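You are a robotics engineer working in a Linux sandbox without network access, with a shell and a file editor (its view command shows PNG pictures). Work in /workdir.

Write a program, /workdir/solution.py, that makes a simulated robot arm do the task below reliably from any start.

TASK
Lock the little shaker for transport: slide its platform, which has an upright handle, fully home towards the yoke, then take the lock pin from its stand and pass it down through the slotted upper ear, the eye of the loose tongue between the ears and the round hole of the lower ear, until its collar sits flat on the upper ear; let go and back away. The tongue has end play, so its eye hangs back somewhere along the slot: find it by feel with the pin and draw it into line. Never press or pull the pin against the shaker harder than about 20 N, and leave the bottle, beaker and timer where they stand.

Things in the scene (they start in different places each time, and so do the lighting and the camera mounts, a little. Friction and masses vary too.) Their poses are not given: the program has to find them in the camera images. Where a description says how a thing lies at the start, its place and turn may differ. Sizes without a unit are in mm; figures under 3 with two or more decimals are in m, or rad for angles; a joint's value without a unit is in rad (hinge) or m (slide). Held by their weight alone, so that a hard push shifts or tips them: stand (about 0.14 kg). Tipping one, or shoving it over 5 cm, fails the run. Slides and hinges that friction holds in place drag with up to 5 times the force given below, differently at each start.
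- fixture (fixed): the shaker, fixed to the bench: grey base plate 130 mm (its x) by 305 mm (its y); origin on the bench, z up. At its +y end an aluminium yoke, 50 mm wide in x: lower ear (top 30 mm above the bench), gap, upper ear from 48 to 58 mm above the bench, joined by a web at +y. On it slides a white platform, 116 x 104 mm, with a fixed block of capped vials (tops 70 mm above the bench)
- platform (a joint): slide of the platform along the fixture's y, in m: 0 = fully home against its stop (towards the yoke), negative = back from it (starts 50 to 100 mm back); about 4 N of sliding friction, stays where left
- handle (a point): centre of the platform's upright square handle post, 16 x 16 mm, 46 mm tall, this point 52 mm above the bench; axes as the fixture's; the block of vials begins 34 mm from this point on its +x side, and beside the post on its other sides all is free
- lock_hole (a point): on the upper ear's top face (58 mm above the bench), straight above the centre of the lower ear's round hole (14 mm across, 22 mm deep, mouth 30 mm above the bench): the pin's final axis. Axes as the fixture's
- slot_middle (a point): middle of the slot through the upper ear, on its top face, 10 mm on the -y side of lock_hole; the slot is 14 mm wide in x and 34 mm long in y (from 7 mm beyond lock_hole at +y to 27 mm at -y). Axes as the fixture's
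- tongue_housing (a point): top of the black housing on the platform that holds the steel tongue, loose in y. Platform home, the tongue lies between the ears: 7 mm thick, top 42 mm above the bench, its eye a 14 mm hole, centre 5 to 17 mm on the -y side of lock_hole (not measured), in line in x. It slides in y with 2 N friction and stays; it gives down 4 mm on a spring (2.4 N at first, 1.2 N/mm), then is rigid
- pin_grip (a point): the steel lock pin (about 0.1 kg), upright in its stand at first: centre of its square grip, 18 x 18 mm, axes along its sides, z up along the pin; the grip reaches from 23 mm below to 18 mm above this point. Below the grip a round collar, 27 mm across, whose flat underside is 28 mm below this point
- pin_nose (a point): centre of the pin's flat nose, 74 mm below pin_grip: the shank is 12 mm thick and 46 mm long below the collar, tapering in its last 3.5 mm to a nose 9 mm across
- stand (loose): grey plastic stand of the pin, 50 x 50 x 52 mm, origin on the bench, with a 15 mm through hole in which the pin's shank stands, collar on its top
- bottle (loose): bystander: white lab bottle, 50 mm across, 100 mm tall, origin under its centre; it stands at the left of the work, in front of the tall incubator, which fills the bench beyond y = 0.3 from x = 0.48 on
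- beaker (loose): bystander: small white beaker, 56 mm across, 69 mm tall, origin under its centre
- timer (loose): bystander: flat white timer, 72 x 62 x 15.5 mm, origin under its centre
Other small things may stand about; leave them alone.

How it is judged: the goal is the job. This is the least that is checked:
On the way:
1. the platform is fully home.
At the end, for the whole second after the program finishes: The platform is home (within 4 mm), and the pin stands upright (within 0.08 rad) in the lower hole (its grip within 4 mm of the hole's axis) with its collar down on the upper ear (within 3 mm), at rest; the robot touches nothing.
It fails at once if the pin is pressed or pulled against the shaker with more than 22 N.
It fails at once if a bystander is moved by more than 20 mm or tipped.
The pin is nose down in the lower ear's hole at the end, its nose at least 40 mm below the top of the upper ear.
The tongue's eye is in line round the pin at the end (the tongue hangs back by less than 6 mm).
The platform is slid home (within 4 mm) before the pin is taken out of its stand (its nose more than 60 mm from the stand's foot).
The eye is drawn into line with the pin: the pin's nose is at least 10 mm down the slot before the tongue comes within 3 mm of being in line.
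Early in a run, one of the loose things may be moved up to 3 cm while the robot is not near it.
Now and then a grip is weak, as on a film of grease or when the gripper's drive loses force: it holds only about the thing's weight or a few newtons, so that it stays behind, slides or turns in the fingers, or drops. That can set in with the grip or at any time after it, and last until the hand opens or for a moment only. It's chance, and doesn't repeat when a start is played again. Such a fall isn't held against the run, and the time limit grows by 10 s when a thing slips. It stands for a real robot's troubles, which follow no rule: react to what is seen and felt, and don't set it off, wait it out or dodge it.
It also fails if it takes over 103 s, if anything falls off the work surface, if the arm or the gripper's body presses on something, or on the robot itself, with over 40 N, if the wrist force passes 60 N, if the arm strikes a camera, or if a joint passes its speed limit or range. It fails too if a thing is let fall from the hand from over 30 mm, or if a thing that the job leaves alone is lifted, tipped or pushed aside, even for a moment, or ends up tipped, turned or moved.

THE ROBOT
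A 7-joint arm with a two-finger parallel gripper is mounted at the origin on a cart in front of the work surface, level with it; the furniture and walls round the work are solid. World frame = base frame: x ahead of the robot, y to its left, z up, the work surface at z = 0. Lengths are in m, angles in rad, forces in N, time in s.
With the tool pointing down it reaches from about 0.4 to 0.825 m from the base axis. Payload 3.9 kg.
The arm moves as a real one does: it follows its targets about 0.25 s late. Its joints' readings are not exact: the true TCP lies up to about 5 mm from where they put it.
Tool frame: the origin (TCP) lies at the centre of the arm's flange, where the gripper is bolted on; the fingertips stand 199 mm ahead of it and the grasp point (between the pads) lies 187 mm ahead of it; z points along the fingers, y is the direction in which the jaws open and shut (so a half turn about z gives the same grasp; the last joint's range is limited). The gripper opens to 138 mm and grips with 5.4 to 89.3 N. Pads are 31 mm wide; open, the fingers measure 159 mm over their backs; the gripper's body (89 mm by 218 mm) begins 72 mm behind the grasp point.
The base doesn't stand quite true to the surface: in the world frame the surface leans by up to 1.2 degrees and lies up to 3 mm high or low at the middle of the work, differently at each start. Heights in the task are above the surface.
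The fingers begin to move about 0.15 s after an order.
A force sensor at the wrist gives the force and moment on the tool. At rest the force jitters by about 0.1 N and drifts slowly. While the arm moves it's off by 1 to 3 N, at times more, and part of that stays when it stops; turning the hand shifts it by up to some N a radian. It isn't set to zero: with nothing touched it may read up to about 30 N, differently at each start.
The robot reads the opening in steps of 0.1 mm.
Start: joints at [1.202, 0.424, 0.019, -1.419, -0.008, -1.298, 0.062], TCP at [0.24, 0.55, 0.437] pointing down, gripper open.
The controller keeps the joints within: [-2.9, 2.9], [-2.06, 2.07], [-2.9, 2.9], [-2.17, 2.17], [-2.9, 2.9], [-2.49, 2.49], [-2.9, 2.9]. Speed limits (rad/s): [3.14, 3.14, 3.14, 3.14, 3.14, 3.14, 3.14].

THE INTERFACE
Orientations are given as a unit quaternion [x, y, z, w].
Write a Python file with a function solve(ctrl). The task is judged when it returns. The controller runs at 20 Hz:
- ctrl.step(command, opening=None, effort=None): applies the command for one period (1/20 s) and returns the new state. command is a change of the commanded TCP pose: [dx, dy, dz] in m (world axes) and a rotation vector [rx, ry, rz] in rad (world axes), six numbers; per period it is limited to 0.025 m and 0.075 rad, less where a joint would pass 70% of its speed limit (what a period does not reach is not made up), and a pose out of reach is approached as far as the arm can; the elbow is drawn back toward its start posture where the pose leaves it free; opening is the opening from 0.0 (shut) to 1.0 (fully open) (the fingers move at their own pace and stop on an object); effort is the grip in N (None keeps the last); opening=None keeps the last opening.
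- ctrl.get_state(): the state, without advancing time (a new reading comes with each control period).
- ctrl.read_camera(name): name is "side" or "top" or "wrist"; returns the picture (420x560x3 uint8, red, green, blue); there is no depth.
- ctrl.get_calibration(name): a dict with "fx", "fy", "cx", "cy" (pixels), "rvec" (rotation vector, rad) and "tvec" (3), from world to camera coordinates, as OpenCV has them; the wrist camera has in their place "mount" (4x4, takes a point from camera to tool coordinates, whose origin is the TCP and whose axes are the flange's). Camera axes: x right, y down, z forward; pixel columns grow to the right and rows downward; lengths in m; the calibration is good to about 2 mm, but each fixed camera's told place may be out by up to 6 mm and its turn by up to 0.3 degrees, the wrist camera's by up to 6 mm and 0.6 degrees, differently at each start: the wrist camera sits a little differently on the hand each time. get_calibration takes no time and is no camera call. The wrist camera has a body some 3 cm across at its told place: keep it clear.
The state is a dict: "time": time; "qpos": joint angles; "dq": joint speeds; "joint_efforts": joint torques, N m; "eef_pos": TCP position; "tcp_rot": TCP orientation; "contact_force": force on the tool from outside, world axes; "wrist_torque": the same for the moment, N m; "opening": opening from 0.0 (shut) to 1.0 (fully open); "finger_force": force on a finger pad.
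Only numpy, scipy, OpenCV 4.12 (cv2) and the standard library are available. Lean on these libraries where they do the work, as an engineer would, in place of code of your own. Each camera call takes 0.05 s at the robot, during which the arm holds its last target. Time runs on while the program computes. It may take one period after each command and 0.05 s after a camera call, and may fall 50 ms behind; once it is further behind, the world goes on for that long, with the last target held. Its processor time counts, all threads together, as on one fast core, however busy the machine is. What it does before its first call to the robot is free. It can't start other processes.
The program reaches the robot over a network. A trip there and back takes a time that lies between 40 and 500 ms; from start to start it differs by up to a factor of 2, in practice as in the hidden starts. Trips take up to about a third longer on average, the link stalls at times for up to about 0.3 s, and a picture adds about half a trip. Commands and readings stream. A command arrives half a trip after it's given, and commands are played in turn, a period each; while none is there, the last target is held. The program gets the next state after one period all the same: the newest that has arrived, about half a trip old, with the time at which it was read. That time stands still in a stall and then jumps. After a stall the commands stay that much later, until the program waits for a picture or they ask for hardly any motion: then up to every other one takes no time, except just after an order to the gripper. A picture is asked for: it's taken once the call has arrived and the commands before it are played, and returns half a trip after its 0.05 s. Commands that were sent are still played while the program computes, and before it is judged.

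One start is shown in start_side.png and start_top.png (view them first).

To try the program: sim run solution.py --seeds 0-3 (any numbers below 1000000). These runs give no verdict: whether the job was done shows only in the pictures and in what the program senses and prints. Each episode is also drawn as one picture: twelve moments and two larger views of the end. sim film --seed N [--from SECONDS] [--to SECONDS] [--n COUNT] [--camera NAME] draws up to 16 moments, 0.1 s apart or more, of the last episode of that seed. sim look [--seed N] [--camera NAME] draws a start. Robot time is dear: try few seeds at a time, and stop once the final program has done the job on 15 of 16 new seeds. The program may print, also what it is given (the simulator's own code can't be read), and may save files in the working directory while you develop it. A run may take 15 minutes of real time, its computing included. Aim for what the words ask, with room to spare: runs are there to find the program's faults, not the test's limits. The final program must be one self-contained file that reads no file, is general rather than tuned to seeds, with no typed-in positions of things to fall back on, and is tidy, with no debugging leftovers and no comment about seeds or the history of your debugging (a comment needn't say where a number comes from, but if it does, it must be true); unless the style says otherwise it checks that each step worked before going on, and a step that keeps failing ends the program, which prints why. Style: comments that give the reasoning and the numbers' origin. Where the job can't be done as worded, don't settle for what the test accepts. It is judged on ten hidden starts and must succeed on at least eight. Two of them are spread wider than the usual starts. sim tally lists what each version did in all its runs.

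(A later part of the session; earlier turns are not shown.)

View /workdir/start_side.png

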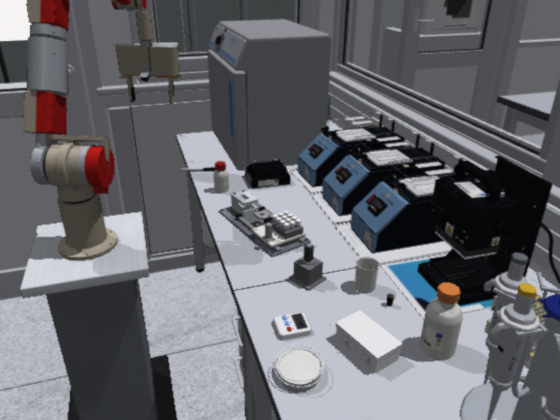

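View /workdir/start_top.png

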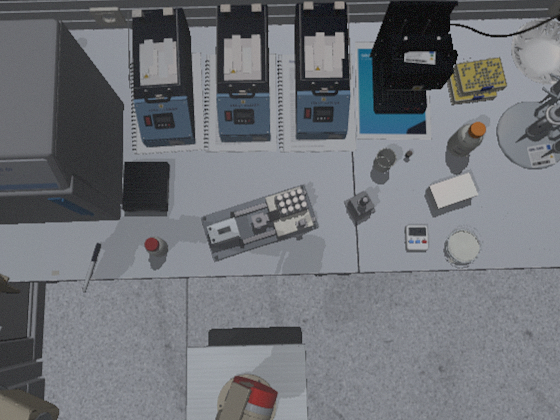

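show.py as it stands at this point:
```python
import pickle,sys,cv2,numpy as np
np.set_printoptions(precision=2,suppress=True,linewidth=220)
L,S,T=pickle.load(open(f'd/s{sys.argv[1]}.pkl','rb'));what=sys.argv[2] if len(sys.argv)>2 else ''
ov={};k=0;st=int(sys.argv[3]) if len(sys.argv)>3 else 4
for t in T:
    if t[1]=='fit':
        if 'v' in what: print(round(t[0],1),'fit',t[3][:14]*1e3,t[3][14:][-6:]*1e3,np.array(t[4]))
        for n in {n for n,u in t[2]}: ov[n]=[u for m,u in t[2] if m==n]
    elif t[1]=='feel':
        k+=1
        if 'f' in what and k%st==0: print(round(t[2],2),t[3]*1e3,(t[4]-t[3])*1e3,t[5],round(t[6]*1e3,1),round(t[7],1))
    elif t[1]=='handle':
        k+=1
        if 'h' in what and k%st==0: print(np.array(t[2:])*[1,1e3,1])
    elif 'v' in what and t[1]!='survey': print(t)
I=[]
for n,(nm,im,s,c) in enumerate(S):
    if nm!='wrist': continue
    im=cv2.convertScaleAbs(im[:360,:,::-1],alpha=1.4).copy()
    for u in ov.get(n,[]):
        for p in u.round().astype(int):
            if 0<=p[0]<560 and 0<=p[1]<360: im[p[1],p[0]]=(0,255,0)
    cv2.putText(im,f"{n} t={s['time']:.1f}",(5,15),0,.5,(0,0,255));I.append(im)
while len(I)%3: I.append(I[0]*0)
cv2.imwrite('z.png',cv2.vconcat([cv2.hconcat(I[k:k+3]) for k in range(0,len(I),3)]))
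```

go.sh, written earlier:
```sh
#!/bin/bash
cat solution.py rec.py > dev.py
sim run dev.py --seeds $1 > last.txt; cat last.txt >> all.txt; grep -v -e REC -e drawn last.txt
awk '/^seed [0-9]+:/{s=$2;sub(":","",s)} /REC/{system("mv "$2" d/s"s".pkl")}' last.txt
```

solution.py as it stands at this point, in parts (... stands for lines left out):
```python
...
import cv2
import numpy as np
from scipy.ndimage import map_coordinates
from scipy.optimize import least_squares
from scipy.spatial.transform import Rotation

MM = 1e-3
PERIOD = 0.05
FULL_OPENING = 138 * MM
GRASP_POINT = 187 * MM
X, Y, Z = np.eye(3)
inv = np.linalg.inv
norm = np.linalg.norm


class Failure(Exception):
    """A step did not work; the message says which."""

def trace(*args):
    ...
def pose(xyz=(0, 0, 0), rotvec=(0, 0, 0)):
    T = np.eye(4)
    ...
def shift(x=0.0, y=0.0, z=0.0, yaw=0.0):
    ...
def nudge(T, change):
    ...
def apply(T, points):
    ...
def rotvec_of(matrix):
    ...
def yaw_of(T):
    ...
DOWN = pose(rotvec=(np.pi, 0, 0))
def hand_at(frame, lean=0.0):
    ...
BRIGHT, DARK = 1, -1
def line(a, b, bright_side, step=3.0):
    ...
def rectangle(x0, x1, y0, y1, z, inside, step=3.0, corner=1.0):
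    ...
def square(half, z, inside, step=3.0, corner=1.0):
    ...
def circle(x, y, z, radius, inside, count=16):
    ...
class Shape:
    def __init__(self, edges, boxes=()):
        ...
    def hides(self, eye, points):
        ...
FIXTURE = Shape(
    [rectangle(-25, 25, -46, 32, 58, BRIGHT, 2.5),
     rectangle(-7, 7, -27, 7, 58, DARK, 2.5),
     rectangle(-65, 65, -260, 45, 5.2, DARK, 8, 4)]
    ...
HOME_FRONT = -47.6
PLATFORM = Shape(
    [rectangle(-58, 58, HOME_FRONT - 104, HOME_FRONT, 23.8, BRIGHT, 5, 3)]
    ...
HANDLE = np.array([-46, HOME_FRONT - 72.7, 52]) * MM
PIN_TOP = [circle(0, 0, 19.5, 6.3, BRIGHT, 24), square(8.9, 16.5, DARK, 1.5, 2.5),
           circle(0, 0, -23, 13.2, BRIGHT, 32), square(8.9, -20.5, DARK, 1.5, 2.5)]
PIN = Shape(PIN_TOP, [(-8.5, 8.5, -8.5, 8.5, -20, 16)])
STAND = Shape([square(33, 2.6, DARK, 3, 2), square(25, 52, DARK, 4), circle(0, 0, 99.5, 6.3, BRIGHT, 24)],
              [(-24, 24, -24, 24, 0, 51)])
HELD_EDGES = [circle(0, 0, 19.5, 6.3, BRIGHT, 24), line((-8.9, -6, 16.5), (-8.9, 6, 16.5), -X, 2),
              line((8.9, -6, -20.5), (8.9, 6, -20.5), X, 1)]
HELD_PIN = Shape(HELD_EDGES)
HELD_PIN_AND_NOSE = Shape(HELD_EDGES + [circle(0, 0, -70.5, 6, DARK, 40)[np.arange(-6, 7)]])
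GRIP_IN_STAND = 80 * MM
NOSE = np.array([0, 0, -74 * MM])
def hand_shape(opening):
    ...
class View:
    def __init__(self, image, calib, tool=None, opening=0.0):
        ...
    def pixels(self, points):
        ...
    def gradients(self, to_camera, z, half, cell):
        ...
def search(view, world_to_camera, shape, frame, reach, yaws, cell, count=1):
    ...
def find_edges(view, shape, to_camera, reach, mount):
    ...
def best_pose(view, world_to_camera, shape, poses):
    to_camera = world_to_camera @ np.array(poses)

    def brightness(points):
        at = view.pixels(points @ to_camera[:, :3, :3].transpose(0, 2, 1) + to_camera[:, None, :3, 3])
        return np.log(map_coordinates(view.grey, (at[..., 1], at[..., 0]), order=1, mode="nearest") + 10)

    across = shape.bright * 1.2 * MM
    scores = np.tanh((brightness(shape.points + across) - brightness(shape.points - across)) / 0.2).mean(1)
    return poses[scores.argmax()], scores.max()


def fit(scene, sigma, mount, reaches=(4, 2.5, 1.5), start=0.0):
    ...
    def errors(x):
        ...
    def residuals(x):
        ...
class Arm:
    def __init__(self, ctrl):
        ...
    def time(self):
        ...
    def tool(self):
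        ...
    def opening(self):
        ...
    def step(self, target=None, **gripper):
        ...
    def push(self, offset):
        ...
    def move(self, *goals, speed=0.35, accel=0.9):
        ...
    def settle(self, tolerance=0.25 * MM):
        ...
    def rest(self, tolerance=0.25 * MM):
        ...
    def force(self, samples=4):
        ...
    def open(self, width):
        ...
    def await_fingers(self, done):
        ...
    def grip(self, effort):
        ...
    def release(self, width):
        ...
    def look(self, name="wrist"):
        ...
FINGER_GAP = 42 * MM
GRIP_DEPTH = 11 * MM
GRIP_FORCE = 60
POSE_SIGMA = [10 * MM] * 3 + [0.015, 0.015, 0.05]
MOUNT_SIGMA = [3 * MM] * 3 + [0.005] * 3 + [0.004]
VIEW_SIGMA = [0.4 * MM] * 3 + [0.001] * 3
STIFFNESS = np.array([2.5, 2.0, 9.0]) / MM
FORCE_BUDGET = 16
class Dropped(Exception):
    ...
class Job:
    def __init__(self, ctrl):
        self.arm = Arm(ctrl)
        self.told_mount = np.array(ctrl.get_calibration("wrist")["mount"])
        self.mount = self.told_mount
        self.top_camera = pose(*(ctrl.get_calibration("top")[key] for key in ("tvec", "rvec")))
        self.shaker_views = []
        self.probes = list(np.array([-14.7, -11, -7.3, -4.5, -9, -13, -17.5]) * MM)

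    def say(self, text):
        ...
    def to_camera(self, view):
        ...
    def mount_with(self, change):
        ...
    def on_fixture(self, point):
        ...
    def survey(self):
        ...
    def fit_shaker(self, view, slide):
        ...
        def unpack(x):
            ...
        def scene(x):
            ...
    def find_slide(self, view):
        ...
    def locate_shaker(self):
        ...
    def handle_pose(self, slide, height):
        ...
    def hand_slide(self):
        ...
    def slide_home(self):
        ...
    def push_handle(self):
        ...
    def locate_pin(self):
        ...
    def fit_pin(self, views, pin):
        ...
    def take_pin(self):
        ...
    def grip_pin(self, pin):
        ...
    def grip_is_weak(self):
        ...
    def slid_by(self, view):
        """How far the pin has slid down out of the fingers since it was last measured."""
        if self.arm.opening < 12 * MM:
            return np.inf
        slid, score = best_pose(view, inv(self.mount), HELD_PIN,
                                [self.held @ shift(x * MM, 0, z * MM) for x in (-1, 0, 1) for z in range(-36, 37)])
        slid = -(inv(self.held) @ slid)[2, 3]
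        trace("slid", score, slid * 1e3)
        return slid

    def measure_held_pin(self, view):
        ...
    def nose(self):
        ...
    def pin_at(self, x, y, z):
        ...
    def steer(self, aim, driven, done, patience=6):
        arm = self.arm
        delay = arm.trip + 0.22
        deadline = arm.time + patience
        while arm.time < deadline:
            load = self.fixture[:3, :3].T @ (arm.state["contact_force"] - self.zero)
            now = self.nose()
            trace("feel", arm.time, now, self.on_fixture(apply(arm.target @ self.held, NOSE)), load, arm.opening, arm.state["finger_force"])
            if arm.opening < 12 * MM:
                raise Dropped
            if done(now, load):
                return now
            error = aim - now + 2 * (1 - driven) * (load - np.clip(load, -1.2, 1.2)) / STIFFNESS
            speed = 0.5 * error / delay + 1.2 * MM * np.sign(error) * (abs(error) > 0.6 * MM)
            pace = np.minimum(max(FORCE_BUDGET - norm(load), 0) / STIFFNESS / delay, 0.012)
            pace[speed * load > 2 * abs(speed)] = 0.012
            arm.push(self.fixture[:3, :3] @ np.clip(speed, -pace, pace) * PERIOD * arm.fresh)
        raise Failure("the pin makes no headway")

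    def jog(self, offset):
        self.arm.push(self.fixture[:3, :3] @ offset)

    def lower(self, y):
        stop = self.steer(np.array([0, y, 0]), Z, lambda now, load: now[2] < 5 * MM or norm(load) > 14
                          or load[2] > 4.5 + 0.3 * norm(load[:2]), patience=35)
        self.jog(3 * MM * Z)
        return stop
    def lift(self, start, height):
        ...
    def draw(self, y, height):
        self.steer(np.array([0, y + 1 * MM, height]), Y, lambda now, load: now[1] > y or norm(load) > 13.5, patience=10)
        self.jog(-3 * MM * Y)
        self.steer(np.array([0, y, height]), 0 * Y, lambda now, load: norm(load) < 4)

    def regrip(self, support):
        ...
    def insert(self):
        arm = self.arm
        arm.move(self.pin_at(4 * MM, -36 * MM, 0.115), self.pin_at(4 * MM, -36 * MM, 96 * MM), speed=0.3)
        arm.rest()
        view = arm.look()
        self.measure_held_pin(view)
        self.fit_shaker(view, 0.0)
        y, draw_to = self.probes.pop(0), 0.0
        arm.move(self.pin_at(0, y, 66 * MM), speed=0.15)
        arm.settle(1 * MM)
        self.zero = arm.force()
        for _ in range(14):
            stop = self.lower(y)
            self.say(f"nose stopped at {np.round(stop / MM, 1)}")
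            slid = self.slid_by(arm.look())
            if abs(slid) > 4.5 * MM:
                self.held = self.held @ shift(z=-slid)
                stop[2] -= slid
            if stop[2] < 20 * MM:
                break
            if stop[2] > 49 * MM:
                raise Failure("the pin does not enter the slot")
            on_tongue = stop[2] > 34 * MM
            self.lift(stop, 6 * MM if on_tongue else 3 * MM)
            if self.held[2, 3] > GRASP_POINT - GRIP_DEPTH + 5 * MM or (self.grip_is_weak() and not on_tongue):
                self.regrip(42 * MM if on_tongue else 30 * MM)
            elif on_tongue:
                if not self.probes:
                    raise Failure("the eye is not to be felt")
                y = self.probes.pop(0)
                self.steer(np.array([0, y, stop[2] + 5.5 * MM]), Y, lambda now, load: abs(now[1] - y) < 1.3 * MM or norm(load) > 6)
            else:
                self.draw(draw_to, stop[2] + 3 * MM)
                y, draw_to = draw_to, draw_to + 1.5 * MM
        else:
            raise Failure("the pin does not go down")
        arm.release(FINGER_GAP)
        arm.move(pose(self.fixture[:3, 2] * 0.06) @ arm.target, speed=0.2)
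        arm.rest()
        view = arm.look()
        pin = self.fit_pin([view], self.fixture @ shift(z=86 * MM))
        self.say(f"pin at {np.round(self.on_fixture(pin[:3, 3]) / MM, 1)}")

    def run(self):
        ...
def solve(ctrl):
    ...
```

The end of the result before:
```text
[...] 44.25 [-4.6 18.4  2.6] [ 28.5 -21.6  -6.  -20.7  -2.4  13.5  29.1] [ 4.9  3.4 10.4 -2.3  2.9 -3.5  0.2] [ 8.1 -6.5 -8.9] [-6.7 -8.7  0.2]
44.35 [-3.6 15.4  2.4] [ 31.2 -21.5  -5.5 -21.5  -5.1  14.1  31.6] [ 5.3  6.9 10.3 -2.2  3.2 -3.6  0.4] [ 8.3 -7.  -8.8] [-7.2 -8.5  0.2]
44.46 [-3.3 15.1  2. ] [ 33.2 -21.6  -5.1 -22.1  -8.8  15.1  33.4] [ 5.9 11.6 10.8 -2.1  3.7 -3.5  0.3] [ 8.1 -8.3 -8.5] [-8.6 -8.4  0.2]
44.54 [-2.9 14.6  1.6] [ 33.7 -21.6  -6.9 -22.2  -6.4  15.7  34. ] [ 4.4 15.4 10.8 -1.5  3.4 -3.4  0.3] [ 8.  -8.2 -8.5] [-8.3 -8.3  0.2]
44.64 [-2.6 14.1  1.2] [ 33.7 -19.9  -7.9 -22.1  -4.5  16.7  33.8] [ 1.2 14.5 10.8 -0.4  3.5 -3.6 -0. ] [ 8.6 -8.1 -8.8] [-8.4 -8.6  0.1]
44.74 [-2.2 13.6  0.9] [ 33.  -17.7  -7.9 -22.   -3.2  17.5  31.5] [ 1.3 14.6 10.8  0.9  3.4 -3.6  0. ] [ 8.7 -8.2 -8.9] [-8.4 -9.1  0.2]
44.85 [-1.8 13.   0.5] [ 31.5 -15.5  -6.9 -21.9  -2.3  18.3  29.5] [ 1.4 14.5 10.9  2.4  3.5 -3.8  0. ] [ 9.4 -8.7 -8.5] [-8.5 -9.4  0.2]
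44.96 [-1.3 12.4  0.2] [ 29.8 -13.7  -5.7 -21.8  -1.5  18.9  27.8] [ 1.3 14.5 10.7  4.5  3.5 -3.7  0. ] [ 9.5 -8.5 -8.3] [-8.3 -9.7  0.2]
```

```bash
cd /workdir; python3 - <<'E'
s=open('solution.py').read()
s=s.replace("[-14.7, -11, -7.3, -4.5, -9, -13, -17.5]","[-11, -14.7, -7.3, -4.5, -9, -13, -17.5]")
s=s.replace('''            speed = 0.5 * error / delay + 1.2 * MM * np.sign(error) * (abs(error) > 0.6 * MM)
''','''            speed = 0.5 * error / delay + 1.5 * MM * np.sign(error) * driven
''')
s=s.replace('''            arm.push(self.fixture[:3, :3] @ np.clip(speed, -pace, pace) * PERIOD * arm.fresh)
''','''            step = np.clip(speed, -pace, pace) * PERIOD * arm.fresh
            swing = step * (1 - driven) * (1, 1, 0)
            swing[(abs(self.swung) > 8 * MM) & (swing * self.swung > 0)] = 0
            self.swung += swing
            self.jog(step * np.maximum(driven, Z), swing)
''')
s=s.replace('''    def jog(self, offset):
        self.arm.push(self.fixture[:3, :3] @ offset)
''','''    def jog(self, offset, swing=np.zeros(3)):
        target, axes = self.arm.target, self.fixture[:3, :3]
        wrist = apply(target, -Z * WRIST_TO_FLANGE)
        lever = apply(target @ self.held, NOSE) - wrist
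        turn = np.cross(lever, axes @ swing) / (lever @ lever)
        self.arm.step(pose(wrist + axes @ offset, turn) @ pose(-wrist) @ target)
''')
s=s.replace("GRASP_POINT = 187 * MM\n","GRASP_POINT = 187 * MM\nWRIST_TO_FLANGE = 144 * MM\n")
s=s.replace("        self.zero = arm.force()\n        for","        self.zero, self.swung = arm.force(), np.zeros(3)\n        for")
s=s.replace("self.steer(np.array([0, y, stop[2] + 5.5 * MM]), Y, lambda now, load: abs(now[1] - y) < 1.3 * MM or norm(load) > 6)","self.steer(np.array([0, y, stop[2] + 5.5 * MM]), 0 * Y, lambda now, load: abs(now[1] - y) < 1.3 * MM or norm(load) > 6)")
s=s.replace('''        self.steer(np.array([0, y, height]), 0 * Y, lambda now, load: norm(load) < 4)''','''        self.steer(np.array([0, y - 3 * MM, height]), Y, lambda now, load: load[1] > -3.5)''')
s=s.replace("across = shape.bright * 1.2 * MM","across = shape.bright * 0.8 * MM").replace("- across)) / 0.2)","- across)) / 0.3)")
s=s.replace("[self.held @ shift(x * MM, 0, z * MM) for x in (-1, 0, 1) for z in range(-36, 37)]","[self.held @ shift(z=z * MM) for z in np.arange(-36, 37, 0.5)]")
open('solution.py','w').write(s)
E
./go.sh 1-2; python3 show.py 1 f 6;  python3 show.py 2 vf 6 | tail -n +6
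```

```text
seed 1: ran (54.63 s, 1.27 s of it while the program computed)
  peaks (forces smoothed over 0.04 s; joint_speed as a share of its limit): {'wrist_N': 33.89, 'joint_speed': 0.26}
  printed:
      8.6 s: platform 52.1 mm back
     16.2 s: platform home (-0.1 mm)
     24.0 s: gripped 17.7 mm, at [  0.5   0.2 176.1]
     41.3 s: nose stopped at [  0.  -10.   29.7]
     50.4 s: nose stopped at [ 0.3  0.7 11.7]
     53.3 s: pin at [ 0.2  0.9 84.9]
    peak pin load 14.4 trip 0.16
seed 2: ran (67.16 s, 0.97 s of it while the program computed)
  peaks (forces smoothed over 0.04 s; joint_speed as a share of its limit): {'wrist_N': 21.31, 'joint_speed': 0.23}
  printed:
      8.7 s: platform 83.8 mm back
     17.5 s: platform home (+0.2 mm)
     25.3 s: gripped 17.7 mm, at [  0.8   0.2 176.2]
     41.1 s: nose stopped at [  0.1 -10.9  38.6]
     46.1 s: nose stopped at [ -1.6 -16.4  38.7]
     53.7 s: nose stopped at [ 1.2 -7.1 29.6]
     62.9 s: nose stopped at [-0.7  1.  11.6]
     65.7 s: pin at [-1.6  0.3 83.8]
    peak pin load 12.0 trip 0.17
2 run
32.25 [ -0.65 -11.03  65.88] [ 0.74  0.04 -0.59] [-0.19 -0.17  0.09] 17.7 60.0
32.56 [ -0.72 -10.87  65.31] [ 1.15 -0.14 -1.4 ] [-0.14 -0.15  0.19] 17.7 60.0
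32.85 [ -0.08 -10.91  64.28] [ 0.71 -0.15 -1.76] [-0.16 -0.2   0.39] 17.7 60.0
33.14 [  0.7  -11.06  63.24] [-0.17 -0.02 -2.09] [-0.41 -0.29  0.17] 17.7 60.0
33.46 [  1.32 -11.21  62.12] [-1.19  0.19 -2.33] [-0.19 -0.32  0.21] 17.7 60.0
33.74 [  0.29 -11.05  60.34] [-0.56  0.09 -1.94] [-0.21 -0.22  0.03] 17.7 60.0
34.05 [ -0.31 -10.94  58.9 ] [ 0.03 -0.02 -1.89] [-0.01 -0.59  0.05] 17.7 60.0
34.35 [ -0.46 -10.91  57.53] [ 0.34 -0.08 -1.89] [ 0.03 -0.78  0.25] 17.7 60.0
34.66 [ -0.38 -10.93  56.13] [ 0.44 -0.09 -1.85] [ 0.08 -0.43  0.51] 17.7 60.0
34.94 [ -0.21 -10.96  54.84] [ 0.39 -0.08 -1.93] [ 0.08 -0.64  0.33] 17.7 60.0
35.22 [ -0.07 -10.98  53.6 ] [ 0.31 -0.07 -2.04] [-0.11 -0.35  0.51] 17.7 60.0
35.52 [  0.01 -11.01  52.24] [ 0.24 -0.05 -2.06] [-0.06 -0.52  0.46] 17.7 60.0
35.84 [  0.04 -11.01  50.76] [ 0.21 -0.05 -1.94] [-0.05  0.    0.32] 17.7 60.0
36.15 [  0.05 -11.    49.35] [ 0.18 -0.04 -1.91] [-0.22 -0.21  0.18] 17.7 60.0
36.45 [  0.03 -11.01  47.98] [ 0.19 -0.04 -1.91] [-0.29 -0.35  0.55] 17.7 60.0
36.75 [  0.02 -11.01  46.61] [ 0.18 -0.04 -1.91] [ 0.01 -0.49  0.37] 17.7 60.0
37.04 [  0.01 -11.    45.28] [ 0.2  -0.04 -1.94] [-0.13 -0.78  0.39] 17.7 60.0
37.35 [ -0.   -11.    43.87] [ 0.21 -0.04 -1.9 ] [ 0.22 -0.41  0.16] 17.7 60.0
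37.65 [ -0.02 -11.    42.51] [ 0.22 -0.04 -1.91] [ 0.34 -0.43  0.1 ] 17.7 60.0
37.95 [  0.01 -10.85  41.15] [ 0.19 -0.2  -1.92] [-0.07  0.23  0.4 ] 17.7 60.0
38.25 [ -0.24 -10.43  39.77] [ 0.44 -0.77 -1.93] [0.68 0.28 0.54] 17.7 60.0
38.54 [ -0.2  -10.15  38.42] [ 0.51 -1.31 -1.87] [0.5  1.6  1.48] 17.7 60.0
38.85 [ -0.21 -10.48  36.86] [ 0.6  -1.   -1.55] [0.15 2.14 0.8 ] 17.7 60.0
38.92 [ -0.19 -10.48  36.59] [ 0.62 -0.85 -1.87] [-0.19  2.62  0.76] 17.7 60.0
39.45 [ -0.07 -10.54  34.98] [ 0.53  0.01 -1.13] [-0.92  4.63  1.19] 17.7 60.0
39.76 [ -0.06 -10.57  34.38] [ 0.54  1.26 -1.5 ] [-0.81  4.98  1.44] 17.7 60.0
40.05 [  0.02 -10.44  33.57] [ 0.48  1.94 -1.34] [-1.07  3.22  0.92] 17.7 60.0
40.36 [  0.39 -10.07  32.8 ] [ 0.03  1.7  -1.77] [-1.05  0.83  0.46] 17.7 60.0
40.64 [ 0.39 -9.93 31.88] [-0.13  1.16 -2.18] [-0.13  0.17  0.37] 17.7 60.0
40.96 [ 0.05 -9.91 30.45] [ 0.09  0.7  -2.13] [ 0.33 -0.22  0.54] 17.7 60.0
41.26 [ 0.04 -9.98 29.68] [ 0.11  0.34 -2.66] [-0.56  0.18  6.52] 17.7 60.0
41.93 [ 0.08 -9.92 29.61] [-0.26  0.27  3.31] [-1.31 -0.12 12.9 ] 17.7 60.0
42.23 [-0.06 -9.91 29.62] [-0.11  0.24  4.98] [ 0.08 -0.59 11.32] 17.7 60.0
42.53 [-0.04 -9.9  29.62] [-0.09  0.2   6.64] [ 0.19 -0.54 11.05] 17.7 60.0
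42.83 [-1.53 -8.85 30.  ] [ 1.65 -0.97  7.85] [ 2.9  -1.21 -0.75] 17.7 60.0
43.08 [-1.4 -8.3 35. ] [2.28 0.81 3.07] [ 0.94 -1.6  -0.1 ] 17.7 60.0
43.39 [-0.75 -7.89 37.6 ] [ 2.1   4.   -0.82] [ 0.12 -1.09  0.14] 17.7 60.0
43.68 [ 0.25 -7.84 37.83] [ 1.29  7.55 -2.4 ] [-0.21 -1.39  0.01] 17.7 60.0
43.98 [ 1.   -4.24 37.64] [ 0.32  7.31 -3.42] [-2.89 -2.14  1.28] 17.7 60.0
44.28 [ 0.95 -0.2  35.55] [-0.54  5.42 -2.4 ] [-2.76 -2.07  0.17] 17.7 60.0
44.52 [ 0.69  0.99 34.83] [-0.75  0.88 -2.42] [-1.72 -3.09  0.54] 17.7 60.0
44.83 [ 0.49  1.08 34.67] [-0.83 -0.49 -3.36] [-1.12 -3.51  0.06] 17.7 60.0
45.12 [ 0.22  1.12 33.08] [-0.72 -1.9  -2.85] [-1.01 -3.35  0.62] 17.7 60.0
45.43 [ 0.07  1.02 30.69] [-0.62 -2.87 -1.62] [-0.4  -2.84  0.9 ] 17.7 60.0
45.73 [ 0.13  0.96 29.21] [-0.72 -3.9  -1.28] [-0.66 -3.26  0.42] 17.7 60.0
46.02 [ 0.08  0.95 28.05] [-0.72 -4.96 -1.25] [-0.76 -2.43  0.39] 17.7 60.0
46.34 [-0.24 -1.15 27.05] [-0.41 -3.09 -1.6 ] [-0.15 -0.3   0.14] 17.7 60.0
46.62 [-0.   -0.64 25.98] [-0.55 -3.12 -1.89] [-0.3  -0.7   0.31] 17.7 60.0
46.94 [-0.47 -1.62 24.56] [-0.05 -1.76 -1.82] [0.27 3.8  1.  ] 17.7 60.0
47.24 [-0.49 -1.76 23.31] [ 0.17  0.63 -1.53] [0.74 6.2  1.42] 17.7 60.0
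47.52 [-0.52 -1.69 22.45] [ 0.39  3.08 -1.56] [0.89 5.35 1.26] 17.7 60.0
47.83 [-0.58 -1.48 21.7 ] [ 0.67  4.91 -1.79] [0.88 2.77 1.24] 17.7 60.0
48.1 [-0.75 -0.11 20.51] [ 1.1   4.16 -1.86] [ 0.27 -0.94  0.47] 17.7 60.0
48.42 [-0.24  0.96 19.25] [ 0.7   2.74 -1.91] [ 0.18 -0.8   0.56] 17.7 60.0
48.74 [-0.2   0.94 17.84] [ 0.74  2.38 -1.83] [ 0.14 -1.18  0.24] 17.7 60.0
49.03 [ 0.04  1.03 16.75] [ 0.54  1.43 -1.94] [-0.64 -4.09  1.42] 17.7 60.0
49.34 [ 0.    1.03 15.44] [ 0.57 -0.1  -1.69] [-0.48 -3.79  0.9 ] 17.7 60.0
49.62 [ 0.04  0.99 14.26] [ 0.52 -1.56 -1.56] [-0.87 -3.81  1.09] 17.7 60.0
49.93 [ 0.1   0.87 13.03] [ 0.44 -2.84 -1.39] [-0.52 -3.32  1.15] 17.7 60.0
50.24 [ 0.18  0.74 11.83] [ 0.31 -3.81 -1.3 ] [-0.62 -3.21  1.07] 17.7 60.0
20.4 fit [ -0.39  -0.25   0.66   0.31  -0.1  -36.56] [] [0.87]
22.9 fit [  0.04  -0.03   0.43   0.37  -0.1  -11.29] [] [0.88 0.81]
(26.3667, 'slid', np.float32(0.9163335), np.float64(0.5000000000000004))
31.1 fit [-0.01  0.12  0.17  3.92] [] [1.]
(31.0667, 'before', array([  0.85,   0.  , 176.16]), np.float64(0.5190505406002921), array([  0.89,   0.  , 250.16]))
(31.0667, 'held', np.float32(0.9009695), array([  0.84,  -0.12, 175.99]), np.float64(-3.4018966633128525), array([  0.59,  -0.12, 249.99]))
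31.1 fit [-1.3  -2.88 -4.71  0.78 -2.34 -4.22  2.85 -0.53 -0.08  4.34 16.3   1.09  3.53 -0.  ] [ 0.17  0.19 -0.25 -0.15  0.23 -0.55] [0.89 0.98 0.91 0.89 0.86 0.87]
33.16 [  1.27 -10.89  66.82] [-1.41 -0.14 -1.22] [ 0.01 -0.14  0.01] 17.7 60.0
33.48 [  0.88 -10.94  66.51] [-1.43 -0.07 -2.11] [ 0.03 -0.05  0.05] 17.7 60.0
33.77 [  0.8  -10.58  65.72] [-1.63 -0.49 -2.53] [ 0.06 -0.12  0.2 ] 17.7 60.0
34.07 [  0.89 -10.32  64.82] [-2.   -0.94 -2.81] [ 0.43 -0.03  0.18] 17.7 60.0
34.37 [  0.26 -10.61  63.3 ] [-1.66 -0.88 -2.46] [ 0.19  0.15 -0.01] 17.7 60.0
34.67 [ -0.1  -10.85  62.16] [-1.33 -0.7  -2.11] [ 0.25  0.15 -0.38] 17.7 60.0
34.95 [ -0.27 -11.01  61.19] [-1.1  -0.57 -2.33] [ 0.19 -0.13 -0.26] 17.7 60.0
35.27 [ -0.26 -11.06  60.07] [-1.01 -0.5  -2.39] [ 0.45 -0.09 -0.06] 17.7 60.0
35.58 [ -0.18 -11.08  58.86] [-1.   -0.47 -2.36] [ 0.23 -0.19 -0.27] 17.7 60.0
35.83 [ -0.11 -11.06  57.84] [-1.03 -0.46 -2.51] [0.61 0.25 0.06] 17.7 60.0
36.17 [ -0.03 -11.03  56.54] [-1.08 -0.48 -2.38] [ 0.15  0.41 -0.22] 17.7 60.0
36.48 [  0.   -11.01  55.34] [-1.11 -0.49 -2.36] [ 0.02 -0.12 -0.03] 17.7 60.0
36.77 [  0.01 -10.99  54.2 ] [-1.12 -0.5  -2.41] [ 0.1   0.05 -0.04] 17.7 60.0
37.06 [  0.01 -11.    53.04] [-1.12 -0.5  -2.45] [ 0.38  0.34 -0.03] 17.7 60.0
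37.36 [  0.01 -11.    51.84] [-1.13 -0.5  -2.43] [0.25 0.66 0.25] 17.7 60.0
37.59 [  0.01 -10.99  50.93] [-1.13 -0.51 -2.69] [0.38 0.08 0.35] 17.7 60.0
37.97 [ -0.01 -11.01  49.61] [-1.11 -0.49 -1.95] [0.41 0.19 0.51] 17.7 60.0
38.27 [  0.   -11.    48.82] [-1.12 -0.5  -2.34] [ 0.21 -0.21  0.03] 17.7 60.0
38.55 [ -0.   -10.99  47.82] [-1.11 -0.51 -2.52] [ 0.23  0.06 -0.03] 17.7 60.0
38.83 [ -0.   -10.99  46.71] [-1.12 -0.51 -2.6 ] [ 0.36  0.29 -0.19] 17.7 60.0
39.14 [ -0.   -11.01  45.49] [-1.11 -0.5  -2.56] [ 0.22  0.4  -0.12] 17.7 60.0
39.48 [  0.   -11.    44.19] [-1.12 -0.5  -2.44] [ 0.25 -0.18 -0.16] 17.7 60.0
39.77 [  0. -11.  43.] [-1.12 -0.5  -2.43] [ 0.28 -0.09 -0.18] 17.7 60.0
40.07 [ -0.   -11.01  41.84] [-1.11 -0.49 -2.47] [-0.11 -0.19 -0.15] 17.7 60.0
40.36 [  0.04 -10.95  41.08] [-1.16 -0.56 -2.84] [0.02 0.06 2.05] 17.7 60.0
40.66 [  0.05 -10.94  39.83] [-1.19 -0.59 -2.61] [-0.28  0.53  3.33] 17.7 60.0
40.98 [  0.07 -10.91  38.67] [-1.22 -0.65 -2.35] [-0.26  0.64  4.63] 17.7 60.0
(41.075, 'slid', np.float32(0.91270274), np.float64(1.0000000000000009))
41.62 [  0.04 -10.91  37.68] [-1.2  -0.64  4.89] [0.14 0.81 5.8 ] 17.7 60.0
41.92 [ -0.06 -10.94  37.72] [-1.09 -0.62  7.7 ] [0.67 1.24 5.67] 17.7 60.0
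42.23 [ -1.69 -12.38  41.9 ] [1.12 1.16 5.85] [ 2.78  0.13 -0.36] 17.7 60.0
42.49 [ -1.53 -12.09  46.26] [1.68 0.43 1.65] [ 1.19 -0.09 -0.13] 17.7 60.0
42.79 [ -0.42 -10.67  48.19] [ 0.96 -2.14 -1.35] [ 0.13 -0.09 -0.07] 17.7 60.0
43.08 [  0.57 -12.09  48.42] [-0.01 -2.01 -2.79] [-0.22 -0.    0.18] 17.7 60.0
43.38 [  0.82 -13.19  48.52] [-0.49 -1.6  -4.08] [-1.16 -0.22 -0.21] 17.7 60.0
43.67 [  1.15 -13.09  48.28] [-1.53 -2.23 -4.89] [-4.3  -0.07  1.11] 17.7 60.0
43.98 [  1.17 -13.16  46.23] [-2.46 -2.55 -3.41] [-4.82  0.1   0.89] 17.7 60.0
44.28 [  1.15 -13.28  45.77] [-3.82 -2.95 -3.62] [-4.59  0.29  0.83] 17.7 60.0
44.54 [  0.98 -14.05  44.45] [-4.73 -2.54 -2.87] [-3.15  0.01  0.37] 17.7 60.0
44.83 [  0.72 -15.31  43.28] [-4.99 -1.32 -2.78] [-0.57  0.28 -0.01] 17.7 60.0
45.13 [ -1.16 -16.32  41.94] [-3.2   0.02 -2.65] [ 0.12  0.5  -0.01] 17.7 60.0
45.42 [ -1.42 -16.46  41.1 ] [-2.46  0.77 -2.98] [0.31 0.25 2.3 ] 17.7 60.0
45.73 [ -1.51 -16.43  39.87] [-1.95  1.25 -2.6 ] [ 1.12 -0.27  3.47] 17.7 60.0
46.04 [ -1.58 -16.39  38.81] [-1.26  1.8  -2.46] [ 1.67 -0.37  4.95] 17.7 60.0
(46.1333, 'slid', np.float32(0.91071844), np.float64(1.0000000000000009))
46.67 [ -1.54 -16.33  37.63] [-1.2   1.82  5.12] [ 1.23 -0.35  5.71] 17.7 60.0
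46.99 [ -1.92 -16.58  38.53] [-0.32  2.07  7.21] [5.85 1.06 3.37] 17.7 60.0
47.27 [ -1.93 -17.5   42.98] [1.01 3.27 4.17] [ 4.93 -0.29 -1.39] 17.7 60.0
47.53 [ -1.83 -15.22  46.2 ] [2.29 3.88 0.87] [ 3.42 -0.79 -0.45] 17.7 60.0
47.83 [ -1.66 -12.51  47.4 ] [ 3.31  3.51 -1.29] [ 1.78 -0.96  0.  ] 17.7 60.0
48.09 [-1.07 -6.12 46.99] [ 3.2  -1.98 -1.82] [ 0.86 -0.41 -0.07] 17.7 60.0
48.38 [ 0.19 -6.86 46.88] [ 2.14 -2.18 -2.93] [0.22 0.03 0.02] 17.7 60.0
48.67 [ 1.09 -7.43 46.62] [ 0.86 -1.63 -3.86] [-3.79 -0.07  0.68] 17.7 60.0
48.98 [ 1.28 -7.33 46.43] [-0.87 -1.71 -4.58] [-5.87 -0.37  1.  ] 17.7 60.0
49.28 [ 1.27 -7.34 46.17] [-2.75 -1.68 -5.12] [-5.96  0.37  0.92] 17.7 60.0
49.58 [ 1.23 -7.42 45.58] [-4.5  -1.57 -5.37] [-5.25  0.17  0.91] 17.7 60.0
49.89 [ 1.17 -7.39 45.1 ] [-6.06 -1.56 -5.74] [-4.79  0.27  0.65] 17.7 60.0
50.17 [ 1.02 -7.09 44.22] [-7.32 -1.84 -5.78] [-3.43 -0.05  0.29] 17.7 60.0
50.48 [-0.52 -7.63 41.07] [-6.27 -1.38 -3.8 ] [ 0.46  0.6  -0.23] 17.7 60.0
50.79 [-1.68 -7.17 39.31] [-4.56 -1.83 -3.24] [3.03 1.37 1.04] 17.7 60.0
51.09 [-1.89 -7.34 38.25] [-2.84 -1.43 -3.1 ] [5.64 2.68 2.41] 17.7 60.0
51.39 [-1.95 -7.57 37.16] [-0.6  -0.59 -2.74] [6.69 2.34 1.13] 17.7 60.0
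51.67 [-1.8  -7.45 35.86] [ 1.35 -0.28 -2.2 ] [4.89 1.78 1.06] 17.7 60.0
51.99 [-1.62 -7.05 34.12] [ 2.59 -0.48 -1.41] [2.87 0.62 0.6 ] 17.7 60.0
52.26 [-1.25 -6.4  32.98] [ 3.03 -1.32 -1.4 ] [ 0.17  0.85 -0.19] 17.7 60.0
52.58 [ 0.35 -7.45 32.46] [ 1.41 -0.42 -2.14] [-0.14  0.59 -0.06] 17.7 60.0
52.88 [ 0.92 -7.09 31.29] [ 0.53 -0.77 -2.18] [-2.04  0.52  0.17] 17.7 60.0
53.19 [ 1.07 -7.06 29.92] [-0.33 -0.88 -1.91] [-3.41  0.94  0.69] 17.7 60.0
53.48 [ 1.19 -7.08 29.61] [-1.74 -0.92 -2.51] [-5.29  1.46  4.92] 17.7 60.0
(53.6833, 'slid', np.float32(0.9195059), np.float64(1.0000000000000009))
54.12 [ 1.11 -7.12 29.55] [-2.91 -0.79  2.25] [-4.51  1.99  7.57] 17.7 60.0
54.42 [ 0.69 -7.53 29.59] [-3.14  0.1   3.84] [-0.76  2.63  4.3 ] 17.7 60.0
54.71 [-0.84 -8.84 30.19] [-1.27  2.21  4.7 ] [ 1.27  2.3  -0.69] 17.7 60.0
54.98 [-1.27 -9.06 34.  ] [-0.37  5.01  1.2 ] [ 0.85  0.83 -0.37] 17.7 60.0
55.27 [-0.8  -7.11 35.67] [-0.35  6.66 -1.34] [ 0.14 -0.3   0.03] 17.7 60.0
55.57 [-0.69 -6.92 36.72] [-0.2  10.01 -3.67] [-0.11 -1.1  -0.31] 17.7 60.0
55.86 [-0.04  1.12 36.7 ] [-0.73  1.09 -4.64] [-0.54 -1.81  1.28] 17.7 60.0
56.12 [ 0.2   1.69 33.86] [-1.02 -0.12 -2.35] [-1.49 -4.29  1.06] 17.7 60.0
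56.42 [ 0.46  1.72 33.23] [-1.62 -1.93 -2.72] [-2.6  -4.11  0.66] 17.7 60.0
56.73 [ 0.59  1.62 32.65] [-2.42 -3.61 -3.1 ] [-2.54 -4.17  1.09] 17.7 60.0
57.02 [ 0.71  1.49 31.84] [-3.13 -5.17 -3.27] [-2.5  -3.65  0.58] 17.7 60.0
57.33 [ 0.62  1.42 30.85] [-3.71 -6.64 -3.26] [-1.42 -3.46  0.6 ] 17.7 60.0
57.62 [-0.23  1.19 29.26] [-2.93 -7.4  -2.86] [0.25 0.11 0.07] 17.7 60.0
57.92 [-1.16  0.97 27.81] [-1.66 -7.62 -2.73] [ 0.36 -0.24  0.23] 17.7 60.0
58.23 [-0.74 -1.61 26.98] [-1.63 -4.74 -3.17] [0.75 3.75 1.04] 17.7 60.0
58.52 [-0.74 -1.75 26.3 ] [-1.32 -2.37 -3.38] [1.47 6.56 4.21] 17.7 60.0
58.83 [-0.62 -1.49 24.85] [-1.11  0.36 -2.59] [0.82 8.39 1.29] 17.7 60.1
59.13 [-0.36 -1.39 24.08] [-1.19  3.6  -2.44] [0.03 7.88 1.17] 17.7 60.1
59.42 [-0.3  -1.19 23.25] [-1.13  6.34 -2.3 ] [-0.04  5.5   0.88] 17.7 60.0
59.71 [-0.49 -0.68 21.97] [-0.81  6.51 -2.04] [0.04 0.18 0.04] 17.7 60.0
60.02 [-0.56  1.   21.05] [-0.51  4.56 -2.45] [ 0.18 -0.35 -0.18] 17.7 60.0
60.33 [ 0.03  1.66 20.  ] [-0.99  3.36 -2.67] [-1.75 -3.15  0.63] 17.7 60.0
60.62 [ 0.15  1.69 18.7 ] [-1.21  1.79 -2.44] [-1.64 -4.01  0.95] 17.7 60.0
60.91 [ 0.3   1.65 17.73] [-1.7   0.02 -2.47] [-2.23 -4.38  0.99] 17.7 60.0
61.23 [ 0.24  1.64 16.67] [-2.05 -1.87 -2.36] [-1.97 -4.21  0.95] 17.7 60.0
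61.52 [ 0.11  1.58 15.7 ] [-2.08 -3.56 -2.4 ] [-1.   -3.76  0.81] 17.7 60.0
61.82 [-0.13  1.56 14.71] [-1.85 -4.98 -2.49] [-0.16 -3.03  0.59] 17.7 60.0
62.11 [-0.69  1.47 13.56] [-1.13 -6.08 -2.46] [ 1.4  -2.4   0.47] 17.7 60.0
62.43 [-0.75  1.39 12.02] [-0.68 -6.88 -2.07] [ 1.45 -1.42  0.2 ] 17.7 60.0
62.7 [-0.7   1.08 11.62] [-0.42 -7.09 -2.88] [ 0.73 -0.86  2.2 ] 17.7 60.0
(62.875, 'slid', np.float32(0.91483355), np.float64(1.0000000000000009))
65.5 fit [-1.58  0.31 -2.23  0.49  0.87 -7.79] [] [0.66]
```

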